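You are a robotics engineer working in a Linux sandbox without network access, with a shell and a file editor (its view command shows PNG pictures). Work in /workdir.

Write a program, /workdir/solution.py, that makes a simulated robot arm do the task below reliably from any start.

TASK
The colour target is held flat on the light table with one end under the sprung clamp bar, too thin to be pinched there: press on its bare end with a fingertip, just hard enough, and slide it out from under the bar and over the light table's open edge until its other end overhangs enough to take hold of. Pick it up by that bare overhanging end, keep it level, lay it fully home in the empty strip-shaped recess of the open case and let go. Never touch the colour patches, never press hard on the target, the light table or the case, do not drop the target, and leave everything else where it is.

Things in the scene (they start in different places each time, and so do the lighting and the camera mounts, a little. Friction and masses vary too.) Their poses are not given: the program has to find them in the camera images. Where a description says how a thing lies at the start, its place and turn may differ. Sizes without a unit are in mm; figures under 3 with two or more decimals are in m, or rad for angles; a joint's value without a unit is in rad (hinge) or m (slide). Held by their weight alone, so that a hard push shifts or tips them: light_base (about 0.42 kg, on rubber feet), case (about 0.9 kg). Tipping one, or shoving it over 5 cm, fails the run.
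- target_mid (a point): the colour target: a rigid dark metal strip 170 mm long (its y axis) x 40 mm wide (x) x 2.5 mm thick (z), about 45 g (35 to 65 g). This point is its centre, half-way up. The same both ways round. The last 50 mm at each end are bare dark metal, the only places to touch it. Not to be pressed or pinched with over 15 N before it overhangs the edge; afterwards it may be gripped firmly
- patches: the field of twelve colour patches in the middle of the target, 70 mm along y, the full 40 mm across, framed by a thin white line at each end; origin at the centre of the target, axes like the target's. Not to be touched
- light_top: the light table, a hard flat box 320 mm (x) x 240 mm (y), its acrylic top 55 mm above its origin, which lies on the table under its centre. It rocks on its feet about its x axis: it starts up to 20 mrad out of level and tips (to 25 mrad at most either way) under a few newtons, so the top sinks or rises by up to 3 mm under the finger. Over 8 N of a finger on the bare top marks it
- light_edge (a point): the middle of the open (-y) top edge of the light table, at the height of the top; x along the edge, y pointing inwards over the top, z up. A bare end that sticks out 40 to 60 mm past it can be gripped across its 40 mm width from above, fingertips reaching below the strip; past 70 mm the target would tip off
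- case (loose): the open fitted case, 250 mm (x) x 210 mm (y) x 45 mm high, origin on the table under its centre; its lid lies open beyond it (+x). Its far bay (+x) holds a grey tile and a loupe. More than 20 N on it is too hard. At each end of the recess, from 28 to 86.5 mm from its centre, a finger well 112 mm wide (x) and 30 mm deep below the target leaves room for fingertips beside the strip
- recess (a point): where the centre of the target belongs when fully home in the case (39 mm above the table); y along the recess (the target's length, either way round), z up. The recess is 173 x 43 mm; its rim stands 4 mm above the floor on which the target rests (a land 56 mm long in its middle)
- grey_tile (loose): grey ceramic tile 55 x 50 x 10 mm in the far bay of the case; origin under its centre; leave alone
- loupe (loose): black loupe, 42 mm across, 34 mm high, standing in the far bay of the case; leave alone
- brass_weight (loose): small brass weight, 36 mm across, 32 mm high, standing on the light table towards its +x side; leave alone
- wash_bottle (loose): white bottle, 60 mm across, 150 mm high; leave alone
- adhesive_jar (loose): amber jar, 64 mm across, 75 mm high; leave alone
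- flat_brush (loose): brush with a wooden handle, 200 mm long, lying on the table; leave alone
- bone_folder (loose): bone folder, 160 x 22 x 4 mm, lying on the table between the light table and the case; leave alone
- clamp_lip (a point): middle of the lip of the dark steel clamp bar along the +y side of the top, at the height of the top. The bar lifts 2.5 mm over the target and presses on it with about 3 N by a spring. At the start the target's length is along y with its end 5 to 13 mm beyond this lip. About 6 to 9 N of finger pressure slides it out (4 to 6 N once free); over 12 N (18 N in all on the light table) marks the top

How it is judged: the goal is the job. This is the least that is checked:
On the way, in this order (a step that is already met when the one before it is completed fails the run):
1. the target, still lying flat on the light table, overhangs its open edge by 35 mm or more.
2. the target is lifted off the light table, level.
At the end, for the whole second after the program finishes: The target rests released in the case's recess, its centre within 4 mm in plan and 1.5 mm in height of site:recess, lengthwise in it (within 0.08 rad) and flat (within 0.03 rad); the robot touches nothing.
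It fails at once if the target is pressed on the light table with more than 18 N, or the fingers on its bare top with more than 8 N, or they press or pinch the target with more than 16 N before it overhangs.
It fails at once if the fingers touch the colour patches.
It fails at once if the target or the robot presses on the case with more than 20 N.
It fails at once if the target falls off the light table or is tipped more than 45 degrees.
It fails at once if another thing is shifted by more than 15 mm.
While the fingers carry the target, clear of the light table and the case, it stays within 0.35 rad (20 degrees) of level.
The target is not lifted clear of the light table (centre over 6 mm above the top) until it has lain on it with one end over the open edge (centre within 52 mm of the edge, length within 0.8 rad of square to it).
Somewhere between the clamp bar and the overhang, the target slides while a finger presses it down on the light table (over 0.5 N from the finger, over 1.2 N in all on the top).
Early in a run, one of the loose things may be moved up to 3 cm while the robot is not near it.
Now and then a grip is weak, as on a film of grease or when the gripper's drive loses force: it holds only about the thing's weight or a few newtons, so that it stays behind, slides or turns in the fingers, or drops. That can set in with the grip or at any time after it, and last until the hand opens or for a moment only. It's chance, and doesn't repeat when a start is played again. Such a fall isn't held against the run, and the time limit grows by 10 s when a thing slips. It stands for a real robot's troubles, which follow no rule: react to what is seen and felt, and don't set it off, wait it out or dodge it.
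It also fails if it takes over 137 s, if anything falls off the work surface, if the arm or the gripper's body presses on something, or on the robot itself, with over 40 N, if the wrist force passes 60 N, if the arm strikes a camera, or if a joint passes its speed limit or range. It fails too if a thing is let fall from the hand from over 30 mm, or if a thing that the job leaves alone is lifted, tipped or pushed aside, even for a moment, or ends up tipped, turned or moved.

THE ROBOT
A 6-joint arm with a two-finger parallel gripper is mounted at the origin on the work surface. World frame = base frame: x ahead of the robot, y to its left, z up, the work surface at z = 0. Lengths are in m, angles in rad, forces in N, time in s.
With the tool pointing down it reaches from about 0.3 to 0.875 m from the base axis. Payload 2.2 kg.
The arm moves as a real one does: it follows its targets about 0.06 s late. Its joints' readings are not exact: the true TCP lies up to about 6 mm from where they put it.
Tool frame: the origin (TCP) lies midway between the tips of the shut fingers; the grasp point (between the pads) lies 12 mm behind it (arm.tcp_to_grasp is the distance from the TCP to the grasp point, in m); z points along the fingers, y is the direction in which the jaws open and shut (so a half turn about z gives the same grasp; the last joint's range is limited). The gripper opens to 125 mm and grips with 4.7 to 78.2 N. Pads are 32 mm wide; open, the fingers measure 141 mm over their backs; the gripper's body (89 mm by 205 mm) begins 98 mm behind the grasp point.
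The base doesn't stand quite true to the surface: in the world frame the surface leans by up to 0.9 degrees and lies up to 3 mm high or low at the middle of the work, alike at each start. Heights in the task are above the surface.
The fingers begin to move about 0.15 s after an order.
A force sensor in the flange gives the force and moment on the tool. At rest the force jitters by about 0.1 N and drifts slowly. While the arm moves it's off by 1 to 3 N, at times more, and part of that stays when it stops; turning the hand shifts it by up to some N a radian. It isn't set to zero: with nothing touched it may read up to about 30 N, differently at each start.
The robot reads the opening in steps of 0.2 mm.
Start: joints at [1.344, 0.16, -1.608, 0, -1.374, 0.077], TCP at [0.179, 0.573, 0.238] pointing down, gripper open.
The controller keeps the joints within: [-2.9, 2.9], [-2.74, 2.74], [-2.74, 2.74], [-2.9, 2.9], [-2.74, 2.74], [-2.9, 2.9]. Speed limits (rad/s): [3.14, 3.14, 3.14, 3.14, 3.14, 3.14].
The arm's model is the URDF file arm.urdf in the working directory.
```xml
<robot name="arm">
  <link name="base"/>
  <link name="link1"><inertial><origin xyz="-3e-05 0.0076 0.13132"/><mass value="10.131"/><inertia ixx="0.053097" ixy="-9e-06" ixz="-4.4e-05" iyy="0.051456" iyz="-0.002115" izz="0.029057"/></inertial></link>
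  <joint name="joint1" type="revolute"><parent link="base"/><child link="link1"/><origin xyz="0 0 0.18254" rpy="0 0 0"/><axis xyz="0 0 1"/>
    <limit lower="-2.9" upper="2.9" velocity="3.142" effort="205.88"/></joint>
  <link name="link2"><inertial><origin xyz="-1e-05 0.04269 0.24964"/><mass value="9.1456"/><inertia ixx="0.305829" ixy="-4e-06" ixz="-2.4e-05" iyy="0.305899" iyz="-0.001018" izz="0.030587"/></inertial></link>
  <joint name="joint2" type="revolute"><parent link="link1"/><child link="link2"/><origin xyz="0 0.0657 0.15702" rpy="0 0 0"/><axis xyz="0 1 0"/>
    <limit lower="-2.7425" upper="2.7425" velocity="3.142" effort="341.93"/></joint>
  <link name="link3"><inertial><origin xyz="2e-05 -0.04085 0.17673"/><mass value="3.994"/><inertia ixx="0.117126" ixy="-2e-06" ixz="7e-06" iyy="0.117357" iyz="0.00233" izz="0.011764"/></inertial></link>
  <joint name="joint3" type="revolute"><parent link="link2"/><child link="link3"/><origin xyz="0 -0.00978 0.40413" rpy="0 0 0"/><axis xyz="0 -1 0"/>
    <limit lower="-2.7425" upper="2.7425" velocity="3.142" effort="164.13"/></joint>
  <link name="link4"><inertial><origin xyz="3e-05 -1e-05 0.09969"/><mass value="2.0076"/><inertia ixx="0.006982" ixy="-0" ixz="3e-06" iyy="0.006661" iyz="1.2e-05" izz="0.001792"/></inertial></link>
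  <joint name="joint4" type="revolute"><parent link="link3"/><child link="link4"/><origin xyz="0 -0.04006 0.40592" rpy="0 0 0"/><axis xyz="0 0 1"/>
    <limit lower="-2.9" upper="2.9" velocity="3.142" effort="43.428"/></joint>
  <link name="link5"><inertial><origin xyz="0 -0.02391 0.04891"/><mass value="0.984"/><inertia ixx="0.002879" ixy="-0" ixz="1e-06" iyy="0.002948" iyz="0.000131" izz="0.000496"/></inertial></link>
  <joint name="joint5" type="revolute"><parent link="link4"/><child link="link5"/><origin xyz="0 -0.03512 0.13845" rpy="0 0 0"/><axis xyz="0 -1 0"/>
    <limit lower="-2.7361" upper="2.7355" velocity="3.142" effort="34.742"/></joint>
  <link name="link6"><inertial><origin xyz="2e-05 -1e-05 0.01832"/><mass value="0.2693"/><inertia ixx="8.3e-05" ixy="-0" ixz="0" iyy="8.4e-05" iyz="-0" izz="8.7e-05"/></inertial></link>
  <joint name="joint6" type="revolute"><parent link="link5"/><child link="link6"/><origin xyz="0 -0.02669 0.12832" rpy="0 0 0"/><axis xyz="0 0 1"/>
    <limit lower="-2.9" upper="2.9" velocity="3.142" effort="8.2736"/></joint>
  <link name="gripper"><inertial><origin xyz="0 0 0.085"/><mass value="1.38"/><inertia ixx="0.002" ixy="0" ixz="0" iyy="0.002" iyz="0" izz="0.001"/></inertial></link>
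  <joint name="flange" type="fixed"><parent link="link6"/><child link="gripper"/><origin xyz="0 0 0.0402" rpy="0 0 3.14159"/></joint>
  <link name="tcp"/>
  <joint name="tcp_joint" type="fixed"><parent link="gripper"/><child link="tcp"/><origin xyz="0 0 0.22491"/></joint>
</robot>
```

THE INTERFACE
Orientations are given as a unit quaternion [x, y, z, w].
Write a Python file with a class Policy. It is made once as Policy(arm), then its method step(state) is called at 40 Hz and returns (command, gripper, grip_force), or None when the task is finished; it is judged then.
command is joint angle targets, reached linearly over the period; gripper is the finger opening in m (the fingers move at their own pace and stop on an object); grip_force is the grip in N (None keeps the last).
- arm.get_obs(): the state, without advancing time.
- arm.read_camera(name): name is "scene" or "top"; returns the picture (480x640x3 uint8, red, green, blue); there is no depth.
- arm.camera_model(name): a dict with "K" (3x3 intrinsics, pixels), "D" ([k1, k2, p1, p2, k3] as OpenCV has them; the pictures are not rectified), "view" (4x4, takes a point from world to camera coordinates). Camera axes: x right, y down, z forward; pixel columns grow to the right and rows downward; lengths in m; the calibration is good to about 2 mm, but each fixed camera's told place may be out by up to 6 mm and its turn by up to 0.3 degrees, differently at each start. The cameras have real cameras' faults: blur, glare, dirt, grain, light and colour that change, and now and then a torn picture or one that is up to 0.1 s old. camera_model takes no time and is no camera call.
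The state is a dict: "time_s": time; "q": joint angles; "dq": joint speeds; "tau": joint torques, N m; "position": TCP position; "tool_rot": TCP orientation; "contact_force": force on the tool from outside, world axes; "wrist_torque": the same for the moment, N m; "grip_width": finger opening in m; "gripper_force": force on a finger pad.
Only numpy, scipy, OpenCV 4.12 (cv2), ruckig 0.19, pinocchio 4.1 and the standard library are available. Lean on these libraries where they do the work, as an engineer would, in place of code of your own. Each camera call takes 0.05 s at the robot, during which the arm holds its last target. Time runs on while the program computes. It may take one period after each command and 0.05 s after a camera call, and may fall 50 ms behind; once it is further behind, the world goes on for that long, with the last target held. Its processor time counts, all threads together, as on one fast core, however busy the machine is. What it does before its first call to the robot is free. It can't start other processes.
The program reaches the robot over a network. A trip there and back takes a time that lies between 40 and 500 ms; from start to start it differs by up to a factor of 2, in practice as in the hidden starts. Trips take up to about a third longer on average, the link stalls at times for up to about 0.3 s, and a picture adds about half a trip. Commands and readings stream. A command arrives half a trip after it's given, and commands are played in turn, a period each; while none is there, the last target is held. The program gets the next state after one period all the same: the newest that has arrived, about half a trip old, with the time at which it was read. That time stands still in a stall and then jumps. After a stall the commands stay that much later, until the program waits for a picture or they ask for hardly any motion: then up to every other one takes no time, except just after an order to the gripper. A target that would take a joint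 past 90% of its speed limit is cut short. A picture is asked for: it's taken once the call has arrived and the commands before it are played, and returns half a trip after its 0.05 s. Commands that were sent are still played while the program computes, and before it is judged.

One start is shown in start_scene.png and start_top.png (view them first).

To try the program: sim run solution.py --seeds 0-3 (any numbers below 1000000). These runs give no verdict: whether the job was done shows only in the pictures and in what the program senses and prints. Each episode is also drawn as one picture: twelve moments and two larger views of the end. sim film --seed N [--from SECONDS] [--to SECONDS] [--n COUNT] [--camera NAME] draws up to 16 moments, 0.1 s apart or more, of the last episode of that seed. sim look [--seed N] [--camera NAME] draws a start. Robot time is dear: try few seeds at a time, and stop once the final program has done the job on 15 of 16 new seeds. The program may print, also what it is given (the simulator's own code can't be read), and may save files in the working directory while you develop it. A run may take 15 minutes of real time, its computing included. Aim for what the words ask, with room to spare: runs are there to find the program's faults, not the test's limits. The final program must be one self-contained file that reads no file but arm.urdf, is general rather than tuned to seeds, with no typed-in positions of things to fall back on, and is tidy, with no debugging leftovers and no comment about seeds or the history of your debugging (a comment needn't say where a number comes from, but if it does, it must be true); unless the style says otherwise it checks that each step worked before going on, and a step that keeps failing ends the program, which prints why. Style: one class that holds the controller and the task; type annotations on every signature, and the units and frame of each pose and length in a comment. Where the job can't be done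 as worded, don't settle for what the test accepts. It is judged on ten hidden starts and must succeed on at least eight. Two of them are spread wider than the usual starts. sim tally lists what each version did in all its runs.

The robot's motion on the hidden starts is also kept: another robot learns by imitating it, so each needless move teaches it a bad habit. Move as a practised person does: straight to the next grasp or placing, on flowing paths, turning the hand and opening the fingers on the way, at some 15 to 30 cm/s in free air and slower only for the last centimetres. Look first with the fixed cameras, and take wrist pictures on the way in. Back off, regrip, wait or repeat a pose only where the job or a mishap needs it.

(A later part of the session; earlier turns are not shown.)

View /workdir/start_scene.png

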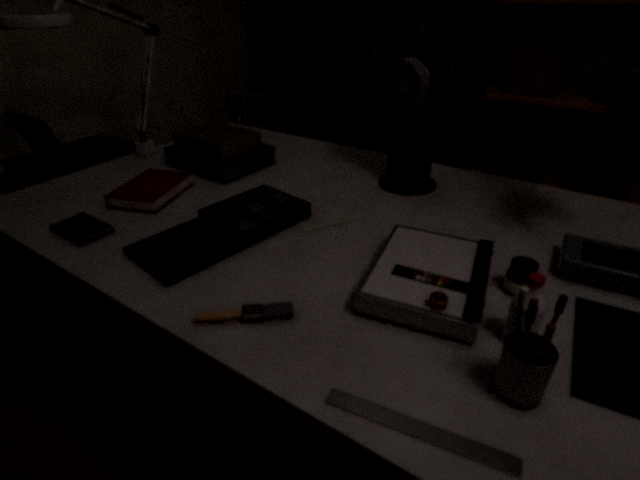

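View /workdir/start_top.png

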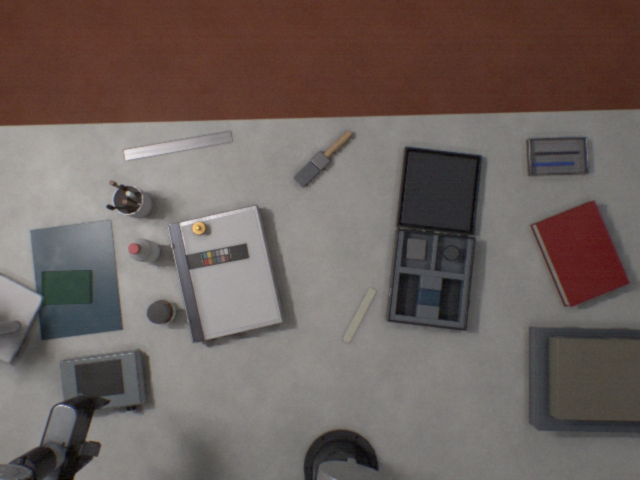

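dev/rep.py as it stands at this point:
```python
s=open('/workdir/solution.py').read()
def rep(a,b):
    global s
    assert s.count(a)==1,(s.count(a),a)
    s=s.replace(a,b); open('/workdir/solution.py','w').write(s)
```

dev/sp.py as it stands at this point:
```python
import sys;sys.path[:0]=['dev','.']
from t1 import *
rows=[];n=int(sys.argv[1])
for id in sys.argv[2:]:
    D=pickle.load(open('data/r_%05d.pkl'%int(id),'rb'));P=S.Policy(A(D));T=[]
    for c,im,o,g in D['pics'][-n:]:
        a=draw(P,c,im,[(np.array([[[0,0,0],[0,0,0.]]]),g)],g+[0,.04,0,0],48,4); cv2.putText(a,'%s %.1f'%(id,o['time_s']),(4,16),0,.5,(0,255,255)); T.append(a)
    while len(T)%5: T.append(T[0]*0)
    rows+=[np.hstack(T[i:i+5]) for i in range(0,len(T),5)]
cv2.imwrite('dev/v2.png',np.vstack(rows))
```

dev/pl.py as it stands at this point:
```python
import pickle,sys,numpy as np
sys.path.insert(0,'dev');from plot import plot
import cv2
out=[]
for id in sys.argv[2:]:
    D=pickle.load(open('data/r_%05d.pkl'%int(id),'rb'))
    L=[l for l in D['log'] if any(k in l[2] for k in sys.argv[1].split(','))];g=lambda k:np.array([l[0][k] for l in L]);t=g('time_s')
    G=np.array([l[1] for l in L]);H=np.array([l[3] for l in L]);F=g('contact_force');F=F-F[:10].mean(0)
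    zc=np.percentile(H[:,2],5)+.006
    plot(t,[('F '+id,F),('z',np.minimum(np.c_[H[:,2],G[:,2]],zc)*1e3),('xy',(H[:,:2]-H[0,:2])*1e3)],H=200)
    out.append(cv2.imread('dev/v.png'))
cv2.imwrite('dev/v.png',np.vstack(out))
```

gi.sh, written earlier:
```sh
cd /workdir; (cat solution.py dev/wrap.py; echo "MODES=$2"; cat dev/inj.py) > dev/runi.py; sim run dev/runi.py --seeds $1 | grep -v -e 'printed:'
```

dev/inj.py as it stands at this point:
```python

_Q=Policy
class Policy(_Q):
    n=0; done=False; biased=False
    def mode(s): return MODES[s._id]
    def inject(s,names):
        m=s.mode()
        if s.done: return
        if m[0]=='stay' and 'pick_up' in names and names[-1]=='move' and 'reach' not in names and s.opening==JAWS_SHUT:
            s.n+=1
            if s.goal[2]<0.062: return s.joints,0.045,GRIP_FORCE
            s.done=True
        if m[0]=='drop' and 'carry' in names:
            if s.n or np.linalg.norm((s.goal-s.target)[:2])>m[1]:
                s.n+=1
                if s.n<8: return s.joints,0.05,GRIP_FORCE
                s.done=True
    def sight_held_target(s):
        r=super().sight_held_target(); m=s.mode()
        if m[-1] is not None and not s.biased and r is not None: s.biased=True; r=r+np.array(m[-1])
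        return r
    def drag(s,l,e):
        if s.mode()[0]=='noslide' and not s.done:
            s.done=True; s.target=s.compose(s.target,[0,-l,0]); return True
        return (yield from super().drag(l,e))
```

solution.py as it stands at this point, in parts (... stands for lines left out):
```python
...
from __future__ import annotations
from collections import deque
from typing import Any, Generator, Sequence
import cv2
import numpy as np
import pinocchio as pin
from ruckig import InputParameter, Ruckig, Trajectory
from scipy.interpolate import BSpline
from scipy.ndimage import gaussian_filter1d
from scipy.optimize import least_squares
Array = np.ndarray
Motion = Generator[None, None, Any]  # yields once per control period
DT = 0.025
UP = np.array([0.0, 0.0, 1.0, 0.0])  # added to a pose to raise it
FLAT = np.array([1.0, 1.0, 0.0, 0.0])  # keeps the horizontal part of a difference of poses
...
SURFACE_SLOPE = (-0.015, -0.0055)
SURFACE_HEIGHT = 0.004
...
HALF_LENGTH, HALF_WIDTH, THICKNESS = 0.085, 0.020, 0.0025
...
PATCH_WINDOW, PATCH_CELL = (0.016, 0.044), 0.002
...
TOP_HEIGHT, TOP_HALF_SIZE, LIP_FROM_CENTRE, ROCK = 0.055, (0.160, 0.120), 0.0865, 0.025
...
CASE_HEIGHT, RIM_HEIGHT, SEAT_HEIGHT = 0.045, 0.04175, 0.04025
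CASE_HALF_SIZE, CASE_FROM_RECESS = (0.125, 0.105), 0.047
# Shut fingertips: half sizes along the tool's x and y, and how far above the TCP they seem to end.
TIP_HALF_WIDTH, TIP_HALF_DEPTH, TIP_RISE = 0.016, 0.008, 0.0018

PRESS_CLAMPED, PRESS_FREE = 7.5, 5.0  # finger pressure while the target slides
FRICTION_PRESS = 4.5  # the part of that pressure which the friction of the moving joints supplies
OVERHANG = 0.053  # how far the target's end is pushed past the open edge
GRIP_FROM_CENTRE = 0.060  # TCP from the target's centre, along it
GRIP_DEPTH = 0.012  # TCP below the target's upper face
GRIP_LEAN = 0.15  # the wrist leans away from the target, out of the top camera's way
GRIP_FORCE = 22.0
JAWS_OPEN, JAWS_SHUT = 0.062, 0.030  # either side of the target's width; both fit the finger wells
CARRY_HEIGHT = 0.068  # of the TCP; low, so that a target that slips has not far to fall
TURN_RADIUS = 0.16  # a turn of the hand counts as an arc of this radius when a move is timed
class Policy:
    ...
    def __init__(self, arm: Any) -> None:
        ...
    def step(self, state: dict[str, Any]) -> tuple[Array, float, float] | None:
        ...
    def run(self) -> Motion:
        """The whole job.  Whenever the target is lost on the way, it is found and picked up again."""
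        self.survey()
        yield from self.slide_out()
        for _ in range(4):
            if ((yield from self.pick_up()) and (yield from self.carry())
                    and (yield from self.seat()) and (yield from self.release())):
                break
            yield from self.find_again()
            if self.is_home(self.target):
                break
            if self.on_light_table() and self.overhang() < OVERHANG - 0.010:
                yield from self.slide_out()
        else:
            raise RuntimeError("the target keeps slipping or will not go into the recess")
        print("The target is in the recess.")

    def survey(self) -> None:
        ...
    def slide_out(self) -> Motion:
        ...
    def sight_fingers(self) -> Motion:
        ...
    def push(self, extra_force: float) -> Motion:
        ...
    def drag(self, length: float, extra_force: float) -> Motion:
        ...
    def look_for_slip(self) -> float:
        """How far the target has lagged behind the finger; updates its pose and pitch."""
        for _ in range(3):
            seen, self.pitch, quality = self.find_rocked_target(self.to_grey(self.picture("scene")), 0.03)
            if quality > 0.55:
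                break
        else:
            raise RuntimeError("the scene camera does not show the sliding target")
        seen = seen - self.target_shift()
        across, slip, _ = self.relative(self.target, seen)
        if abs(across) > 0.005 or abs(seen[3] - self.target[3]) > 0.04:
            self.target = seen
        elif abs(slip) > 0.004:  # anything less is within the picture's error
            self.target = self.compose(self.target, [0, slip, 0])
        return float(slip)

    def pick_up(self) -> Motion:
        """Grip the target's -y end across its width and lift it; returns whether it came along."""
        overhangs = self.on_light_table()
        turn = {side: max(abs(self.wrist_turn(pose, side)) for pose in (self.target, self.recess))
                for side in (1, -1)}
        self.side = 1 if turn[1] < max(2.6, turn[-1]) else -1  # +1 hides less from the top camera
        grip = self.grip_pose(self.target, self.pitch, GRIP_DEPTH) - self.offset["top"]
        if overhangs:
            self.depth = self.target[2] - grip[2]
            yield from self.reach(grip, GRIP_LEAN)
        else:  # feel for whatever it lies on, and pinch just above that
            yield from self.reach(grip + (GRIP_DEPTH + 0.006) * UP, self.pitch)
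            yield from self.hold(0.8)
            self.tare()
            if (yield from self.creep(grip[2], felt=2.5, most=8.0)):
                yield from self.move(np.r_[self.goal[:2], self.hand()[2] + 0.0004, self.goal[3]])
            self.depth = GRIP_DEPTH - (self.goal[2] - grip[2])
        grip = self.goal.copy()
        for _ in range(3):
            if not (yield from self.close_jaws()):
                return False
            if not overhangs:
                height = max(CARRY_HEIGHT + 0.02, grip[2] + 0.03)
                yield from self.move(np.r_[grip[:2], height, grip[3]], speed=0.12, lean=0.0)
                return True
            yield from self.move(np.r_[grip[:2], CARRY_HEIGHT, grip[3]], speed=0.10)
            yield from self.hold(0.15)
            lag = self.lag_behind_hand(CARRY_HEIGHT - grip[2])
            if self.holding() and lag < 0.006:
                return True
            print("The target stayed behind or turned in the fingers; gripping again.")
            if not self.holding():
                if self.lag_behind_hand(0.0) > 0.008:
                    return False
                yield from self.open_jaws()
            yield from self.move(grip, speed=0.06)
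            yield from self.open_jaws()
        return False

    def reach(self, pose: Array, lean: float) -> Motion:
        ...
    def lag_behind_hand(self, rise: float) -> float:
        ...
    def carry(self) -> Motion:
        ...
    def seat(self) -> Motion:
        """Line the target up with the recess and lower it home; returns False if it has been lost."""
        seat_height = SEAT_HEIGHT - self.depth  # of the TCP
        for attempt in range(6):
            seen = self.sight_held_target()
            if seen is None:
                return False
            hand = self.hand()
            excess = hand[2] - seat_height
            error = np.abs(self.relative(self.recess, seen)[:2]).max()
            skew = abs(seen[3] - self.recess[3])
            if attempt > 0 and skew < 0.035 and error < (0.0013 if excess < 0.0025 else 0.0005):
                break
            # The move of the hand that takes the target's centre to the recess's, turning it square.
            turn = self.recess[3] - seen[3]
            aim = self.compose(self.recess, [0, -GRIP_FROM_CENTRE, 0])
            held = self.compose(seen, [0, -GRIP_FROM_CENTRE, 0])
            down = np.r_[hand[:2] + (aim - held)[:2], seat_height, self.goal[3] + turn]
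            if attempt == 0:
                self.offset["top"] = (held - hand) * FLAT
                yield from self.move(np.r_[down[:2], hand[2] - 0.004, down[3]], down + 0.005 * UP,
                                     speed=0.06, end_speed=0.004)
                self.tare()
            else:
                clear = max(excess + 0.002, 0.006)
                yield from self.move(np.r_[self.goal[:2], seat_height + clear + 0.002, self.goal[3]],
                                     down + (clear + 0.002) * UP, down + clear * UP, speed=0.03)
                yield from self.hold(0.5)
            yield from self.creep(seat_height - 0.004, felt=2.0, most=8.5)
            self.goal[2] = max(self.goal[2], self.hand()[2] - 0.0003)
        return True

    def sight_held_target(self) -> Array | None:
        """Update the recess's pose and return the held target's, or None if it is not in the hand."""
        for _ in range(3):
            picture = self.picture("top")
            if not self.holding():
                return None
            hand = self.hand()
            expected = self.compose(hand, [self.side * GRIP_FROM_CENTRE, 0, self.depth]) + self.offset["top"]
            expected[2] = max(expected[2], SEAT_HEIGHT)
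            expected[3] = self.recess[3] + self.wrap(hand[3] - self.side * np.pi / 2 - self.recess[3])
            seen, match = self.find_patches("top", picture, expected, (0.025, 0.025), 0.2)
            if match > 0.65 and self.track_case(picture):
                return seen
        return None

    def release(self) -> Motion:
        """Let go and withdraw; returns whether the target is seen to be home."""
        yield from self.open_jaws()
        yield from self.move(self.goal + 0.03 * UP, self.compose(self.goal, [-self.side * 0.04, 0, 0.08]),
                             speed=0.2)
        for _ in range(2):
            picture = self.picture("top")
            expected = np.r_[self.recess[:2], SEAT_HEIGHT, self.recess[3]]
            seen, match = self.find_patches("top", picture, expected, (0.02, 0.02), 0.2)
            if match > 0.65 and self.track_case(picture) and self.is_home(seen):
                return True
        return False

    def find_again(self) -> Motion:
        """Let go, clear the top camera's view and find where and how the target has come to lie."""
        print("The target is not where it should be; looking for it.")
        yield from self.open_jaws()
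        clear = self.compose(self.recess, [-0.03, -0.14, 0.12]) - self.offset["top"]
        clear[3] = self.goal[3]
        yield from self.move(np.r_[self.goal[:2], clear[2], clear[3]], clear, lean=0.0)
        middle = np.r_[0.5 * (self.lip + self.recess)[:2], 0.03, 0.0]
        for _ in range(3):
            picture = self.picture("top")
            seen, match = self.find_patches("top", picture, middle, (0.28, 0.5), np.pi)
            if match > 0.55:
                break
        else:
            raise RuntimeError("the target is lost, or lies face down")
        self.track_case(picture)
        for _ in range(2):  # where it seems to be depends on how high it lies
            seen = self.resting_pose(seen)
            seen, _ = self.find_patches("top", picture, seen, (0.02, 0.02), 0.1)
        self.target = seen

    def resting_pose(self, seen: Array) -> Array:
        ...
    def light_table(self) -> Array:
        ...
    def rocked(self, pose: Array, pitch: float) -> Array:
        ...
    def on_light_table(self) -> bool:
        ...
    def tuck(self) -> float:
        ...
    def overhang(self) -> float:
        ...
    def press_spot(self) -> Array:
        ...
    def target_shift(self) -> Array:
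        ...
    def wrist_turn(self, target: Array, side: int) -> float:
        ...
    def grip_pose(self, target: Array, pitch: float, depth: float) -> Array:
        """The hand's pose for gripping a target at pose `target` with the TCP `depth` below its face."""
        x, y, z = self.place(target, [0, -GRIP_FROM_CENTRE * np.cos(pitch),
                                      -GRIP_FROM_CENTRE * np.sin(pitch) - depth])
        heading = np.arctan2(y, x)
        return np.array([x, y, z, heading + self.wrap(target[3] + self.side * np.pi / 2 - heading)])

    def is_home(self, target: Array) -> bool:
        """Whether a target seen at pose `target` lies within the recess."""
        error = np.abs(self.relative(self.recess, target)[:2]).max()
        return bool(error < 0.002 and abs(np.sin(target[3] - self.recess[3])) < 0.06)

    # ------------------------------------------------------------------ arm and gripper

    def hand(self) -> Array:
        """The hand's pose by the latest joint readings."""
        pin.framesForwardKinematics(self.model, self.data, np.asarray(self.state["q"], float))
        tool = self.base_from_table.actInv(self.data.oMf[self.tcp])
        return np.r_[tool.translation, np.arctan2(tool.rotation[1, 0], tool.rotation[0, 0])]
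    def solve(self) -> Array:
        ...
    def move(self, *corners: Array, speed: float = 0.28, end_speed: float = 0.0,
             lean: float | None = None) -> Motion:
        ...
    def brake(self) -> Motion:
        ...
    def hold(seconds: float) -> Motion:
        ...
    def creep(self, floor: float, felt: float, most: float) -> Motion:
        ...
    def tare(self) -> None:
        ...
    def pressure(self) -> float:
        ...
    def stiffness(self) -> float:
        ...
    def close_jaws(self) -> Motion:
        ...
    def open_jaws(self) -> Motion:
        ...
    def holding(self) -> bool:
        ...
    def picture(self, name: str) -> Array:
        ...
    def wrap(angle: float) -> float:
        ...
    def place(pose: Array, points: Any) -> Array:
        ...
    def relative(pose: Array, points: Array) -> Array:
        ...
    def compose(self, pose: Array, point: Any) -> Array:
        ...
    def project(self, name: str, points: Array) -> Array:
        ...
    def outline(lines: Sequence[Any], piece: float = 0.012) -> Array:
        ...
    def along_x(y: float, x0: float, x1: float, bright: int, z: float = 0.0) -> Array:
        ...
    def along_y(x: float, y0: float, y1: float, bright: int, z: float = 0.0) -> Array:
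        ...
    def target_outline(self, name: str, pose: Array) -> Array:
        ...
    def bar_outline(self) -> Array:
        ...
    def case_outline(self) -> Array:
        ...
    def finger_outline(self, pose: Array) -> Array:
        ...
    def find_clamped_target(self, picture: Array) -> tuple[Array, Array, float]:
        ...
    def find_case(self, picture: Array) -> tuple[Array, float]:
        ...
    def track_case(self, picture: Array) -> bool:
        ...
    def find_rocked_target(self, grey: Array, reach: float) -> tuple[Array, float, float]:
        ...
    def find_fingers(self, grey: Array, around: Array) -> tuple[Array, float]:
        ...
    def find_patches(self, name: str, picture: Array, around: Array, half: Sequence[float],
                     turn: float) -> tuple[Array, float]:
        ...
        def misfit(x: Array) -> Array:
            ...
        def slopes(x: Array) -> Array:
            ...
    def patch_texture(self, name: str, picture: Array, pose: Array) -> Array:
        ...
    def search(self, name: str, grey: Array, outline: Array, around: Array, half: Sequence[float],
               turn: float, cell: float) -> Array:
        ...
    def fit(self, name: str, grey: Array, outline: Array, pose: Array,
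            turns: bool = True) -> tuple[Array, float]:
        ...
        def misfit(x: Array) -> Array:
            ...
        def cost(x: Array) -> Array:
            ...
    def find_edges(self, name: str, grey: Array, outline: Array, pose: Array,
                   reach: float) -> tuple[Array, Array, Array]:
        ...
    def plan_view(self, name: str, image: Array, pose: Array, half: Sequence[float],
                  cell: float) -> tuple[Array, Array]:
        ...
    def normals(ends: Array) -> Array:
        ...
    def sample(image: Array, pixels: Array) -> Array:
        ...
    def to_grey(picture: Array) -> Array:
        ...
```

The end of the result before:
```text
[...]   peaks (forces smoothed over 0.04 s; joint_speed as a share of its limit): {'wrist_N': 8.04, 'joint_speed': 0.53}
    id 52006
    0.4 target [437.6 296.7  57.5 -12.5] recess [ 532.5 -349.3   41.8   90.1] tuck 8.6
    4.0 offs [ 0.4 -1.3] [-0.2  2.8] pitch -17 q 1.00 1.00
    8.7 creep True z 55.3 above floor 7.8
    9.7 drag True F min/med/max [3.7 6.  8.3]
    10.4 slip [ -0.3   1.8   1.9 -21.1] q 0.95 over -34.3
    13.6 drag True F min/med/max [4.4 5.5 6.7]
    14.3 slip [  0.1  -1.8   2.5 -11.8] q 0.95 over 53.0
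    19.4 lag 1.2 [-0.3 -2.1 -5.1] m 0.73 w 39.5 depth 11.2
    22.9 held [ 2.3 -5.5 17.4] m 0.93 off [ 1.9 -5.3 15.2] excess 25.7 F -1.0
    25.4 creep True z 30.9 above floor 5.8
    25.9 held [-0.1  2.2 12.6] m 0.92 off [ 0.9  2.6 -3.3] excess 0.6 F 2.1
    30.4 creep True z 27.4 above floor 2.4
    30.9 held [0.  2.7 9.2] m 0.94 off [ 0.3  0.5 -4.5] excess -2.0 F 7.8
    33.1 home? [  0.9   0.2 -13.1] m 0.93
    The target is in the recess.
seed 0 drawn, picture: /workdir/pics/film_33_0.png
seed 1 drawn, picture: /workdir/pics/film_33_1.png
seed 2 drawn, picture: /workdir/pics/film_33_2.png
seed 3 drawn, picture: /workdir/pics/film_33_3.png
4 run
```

```bash
cd /workdir; sim film --seed 1 --from 25 --to 54 --n 16; python3 - <<'E'
import sys;sys.path.insert(0,'dev');from rep import rep
rep("GRIP_FROM_CENTRE = 0.060","GRIP_FROM_CENTRE = 0.0615")
rep("elif abs(slip) > 0.004:","elif abs(slip) > 0.005:")
rep("if excess < 0.0025 else","if excess < 0.0015 else")
rep("max(CARRY_HEIGHT + 0.02, grip[2] + 0.03)","CARRY_HEIGHT + 0.035  # lets the target swing round over the brass weight")
rep('''            if ((yield from self.pick_up()) and (yield from self.carry())
                    and (yield from self.seat()) and (yield from self.release())):
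                break
            yield from self.find_again()
            if self.is_home(self.target):
                break
''','''            if (yield from self.pick_up()) and (yield from self.carry()) and (yield from self.seat()):
                yield from self.release()
                if self.seen_home(0.002):
                    break
            yield from self.find_again()
            if self.seen_home(0.0013):
                break
''')
a=open('solution.py').read()
i=a.index('    def release');j=a.index('    def find_again')
rep(a[i:j],'''    def release(self) -> Motion:
        """Let go and withdraw."""
        yield from self.open_jaws()
        yield from self.move(self.goal + 0.03 * UP, self.compose(self.goal, [-self.side * 0.04, 0, 0.08]),
                             speed=0.2)

    def seen_home(self, tolerance: float) -> bool:
        """Whether the top camera shows the target in the recess, within `tolerance` of its middle."""
        expected = np.r_[self.recess[:2], SEAT_HEIGHT, self.recess[3]]
        for _ in range(2):
            picture = self.picture("top")
            seen, match = self.find_patches("top", picture, expected, (0.02, 0.02), 0.2)
            if match > 0.55 and self.track_case(picture):
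                error = np.abs(self.relative(self.recess, seen)[:2]).max()
                if error < tolerance and abs(seen[3] - self.recess[3]) < 0.06:
                    return True
        return False

''')
a=open('solution.py').read()
i=a.index('    def is_home');j=a.index('    # ------------------------------------------------------------------ arm and')
rep(a[i:j],'')
rep("if match > 0.65 and self.track_case(picture):\n                return seen","if match > 0.5 and self.track_case(picture):\n                return seen")
w=open('dev/wrap.py').read()
i=w.index('    def is_home');j=w.index('    def find_again')
w=w[:i]+'''    def seen_home(s,t):
        r=super().seen_home(t); print(s.T(),'home?',r,s._pd*1e3,'m %.2f'%s._m); return r
'''+w[j:]
open('dev/wrap.py','w').write(w)
w=open('dev/inj.py').read()
w=w.replace("if s.n<8: return s.joints,0.05,GRIP_FORCE","if s.n<m[2]: return s.joints,m[3],GRIP_FORCE")
open('dev/inj.py','w').write(w)
E
bash dev/gi.sh 0,2,3,117 "{45877:('drop',0.11,8,.05,None),33116:('drop',0.40,8,.05,None),52006:('drop',0.25,4,.041,None),70865:('drop',0.27,8,.05,None)}" | grep -v -e drag -e slip -e offs
```

```text
picture: /workdir/pics/part_0_1.png
seed 0: ran (51.64 s, 1.62 s of it while the program computed)
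  peaks (forces smoothed over 0.04 s; joint_speed as a share of its limit): {'wrist_N': 9.71, 'joint_speed': 0.5}
    id 45877
    0.5 target [ 616.5  123.1   57.5 -144.2] recess [ 432.8 -362.5   41.8   21. ] tuck 13.6
    9.8 creep True z 55.5 above floor 8.0
    21.1 lag 1.3 [-0.3 -2.1 17. ] m 0.76 w 39.5 depth 12.1
    The target is not where it should be; looking for it.
    26.2 found [ 567.3 -110.4    2.5 -116.8] pitch 0.00
    28.8 home? False [20.3  6.  24.2] m 0.55
    37.5 creep True z -0.1 above floor 9.4
    42.8 held [ 0.3 -1.2  9.2] m 0.91 off [ 0.5 -0.5 10. ] excess 17.0 F -0.9
    47.1 creep True z 37.2 above floor 3.2
    47.7 held [-0.4 -0.1  8.4] m 0.91 off [ 0.3 -0.3 -0.6] excess -1.6 F 5.8
    50.0 home? True [ 0.3 -0.2  1.7] m 0.91
    The target is in the recess.
seed 2: ran (50.04 s, 1.61 s of it while the program computed)
  peaks (forces smoothed over 0.04 s; joint_speed as a share of its limit): {'wrist_N': 9.82, 'joint_speed': 0.54}
    id 33116
    0.3 target [ 456.5  130.6   57.5 -144.8] recess [ 452.5 -366.7   41.8  110. ] tuck 8.8
    8.7 creep True z 55.8 above floor 8.3
    19.0 lag 0.3 [ -0.5  -0.1 -19.2] m 0.65 w 39.5 depth 13.1
    The target is not where it should be; looking for it.
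    24.0 found [ 450.7 -348.2   44.3  134.8] pitch 0.00
    26.3 home? False [ 0.2 17.6 26.1] m 0.96
    36.0 creep False z 32.5 above floor 0.2
    40.0 held [ 1.6 -0.3 -2.6] m 0.95 off [ 1.6 -0.4 -1.4] excess 26.6 F -0.6
    42.2 creep True z 30.9 above floor 6.6
    42.7 held [ 0.  -0.3 -0.9] m 0.94 off [ 0.  -0.5  2.8] excess 2.0 F 6.5
    45.9 creep True z 30.7 above floor 6.4
    46.4 held [ 0.  -0.1  2.9] m 0.93 off [ 0.1 -0.   3.9] excess 2.0 F 6.8
    48.5 home? True [ 0.5 -0.3 -9.4] m 0.94
    The target is in the recess.
seed 3: ran (80.3 s, 5.71 s of it while the program computed)
  peaks (forces smoothed over 0.04 s; joint_speed as a share of its limit): {'wrist_N': 8.05, 'joint_speed': 0.53}
    id 52006
    0.4 target [437.6 296.7  57.5 -12.5] recess [ 532.5 -349.3   41.8   90.1] tuck 8.6
    8.7 creep True z 55.3 above floor 7.8
    19.4 lag 1.3 [ 0.6 -2.3  0.2] m 0.72 w 39.7 depth 11.2
    22.9 held [ 5.4 -1.7 -6.6] m 0.90 off [  5.1   0.1 -13.3] excess 25.8 F -1.1
    23.6 creep True z 44.1 above floor 19.0
    24.2 held [  2.2  -3.4 -12.2] m 0.84 off [ 1.8 -3.  -5.1] excess 5.2 F 4.7
    29.3 creep True z 26.6 above floor 1.6
    29.9 held none m 0.84
    The target is not where it should be; looking for it.
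    32.6 found [ 526.8 -360.5   44.3  455.8] pitch 0.00
    35.1 home? False [ -4.9 -15.7 310.6] m 0.47
    41.6 creep True z 41.2 above floor 8.9
    The target is not where it should be; looking for it.
    47.2 found [ 537.8 -355.2   44.3  468.4] pitch 0.00
    49.6 home? False [ -4.7 -15.5 313.2] m 0.48
    56.0 creep True z 41.3 above floor 9.0
    The target is not where it should be; looking for it.
    61.6 found [ 548.8 -348.9   44.3  480.1] pitch 0.00
    64.1 home? False [ -4.7 -15.7 298.7] m 0.44
    70.7 creep True z 41.2 above floor 9.0
    The target is not where it should be; looking for it.
    76.2 found [ 560.1 -342.7   44.3  495.1] pitch 0.00
    78.7 home? False [ -4.8 -15.6 299.8] m 0.47
seed 117: ran (55.6 s, 2.97 s of it while the program computed)
  peaks (forces smoothed over 0.04 s; joint_speed as a share of its limit): {'wrist_N': 8.91, 'joint_speed': 0.52}
    id 70865
    0.6 target [508.6 198.3  57.5  14.3] recess [ 444.5 -158.    41.8  -89.8] tuck 14.6
    10.3 creep True z 55.5 above floor 8.0
    21.7 lag 0.9 [-0.9 -1.3  6.5] m 0.63 w 39.5 depth 12.7
    24.3 held none m 0.63
    The target is not where it should be; looking for it.
    27.2 found [ 446.4 -138.5   44.3  -64.3] pitch 0.00
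    30.0 home? False [ 0.1 18.7 21.4] m 0.93
    43.5 creep False z 32.5 above floor 0.2
    49.3 held none m 0.43
    The target is not where it should be; looking for it.
    52.0 found [ 445.4 -156.3   44.3  -90.7] pitch 0.00
    54.0 home? True [ 0.7  0.9 -2.1] m 0.94
    The target is in the recess.
seed 0 drawn, picture: /workdir/pics/film_37_0.png
seed 2 drawn, picture: /workdir/pics/film_37_2.png
seed 3 drawn, picture: /workdir/pics/film_37_3.png
seed 117 drawn, picture: /workdir/pics/film_37_117.png
4 run
```

View /workdir/pics/part_0_1.png

```bash
cd /workdir; python3 dev/sp.py 20 52006 70865; python3 dev/pl.py carry,seat 52006; sim film --seed 3 --from 20 --to 31 --n 16
```

View /workdir/dev/v2.png

View /workdir/dev/v.png

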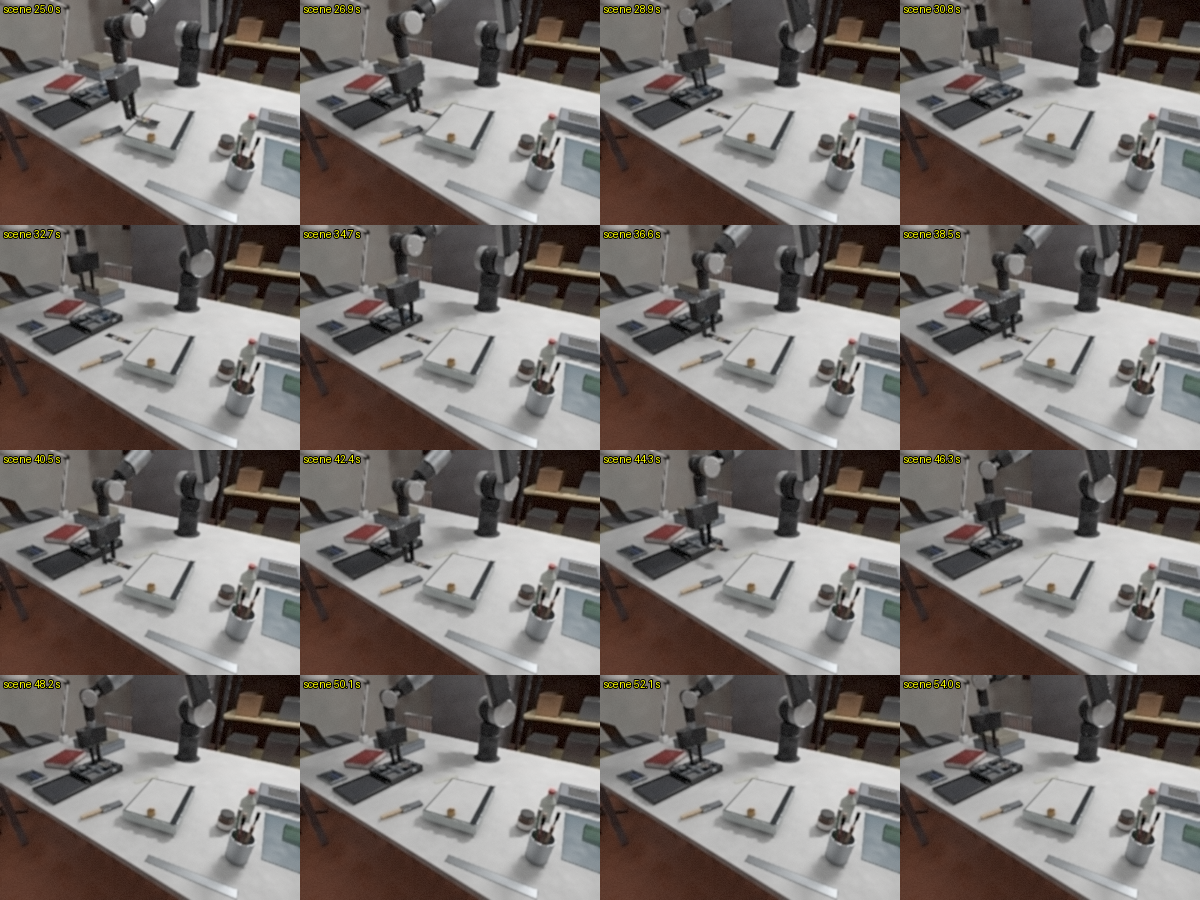

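```text
picture: /workdir/pics/part_1_3.png
```

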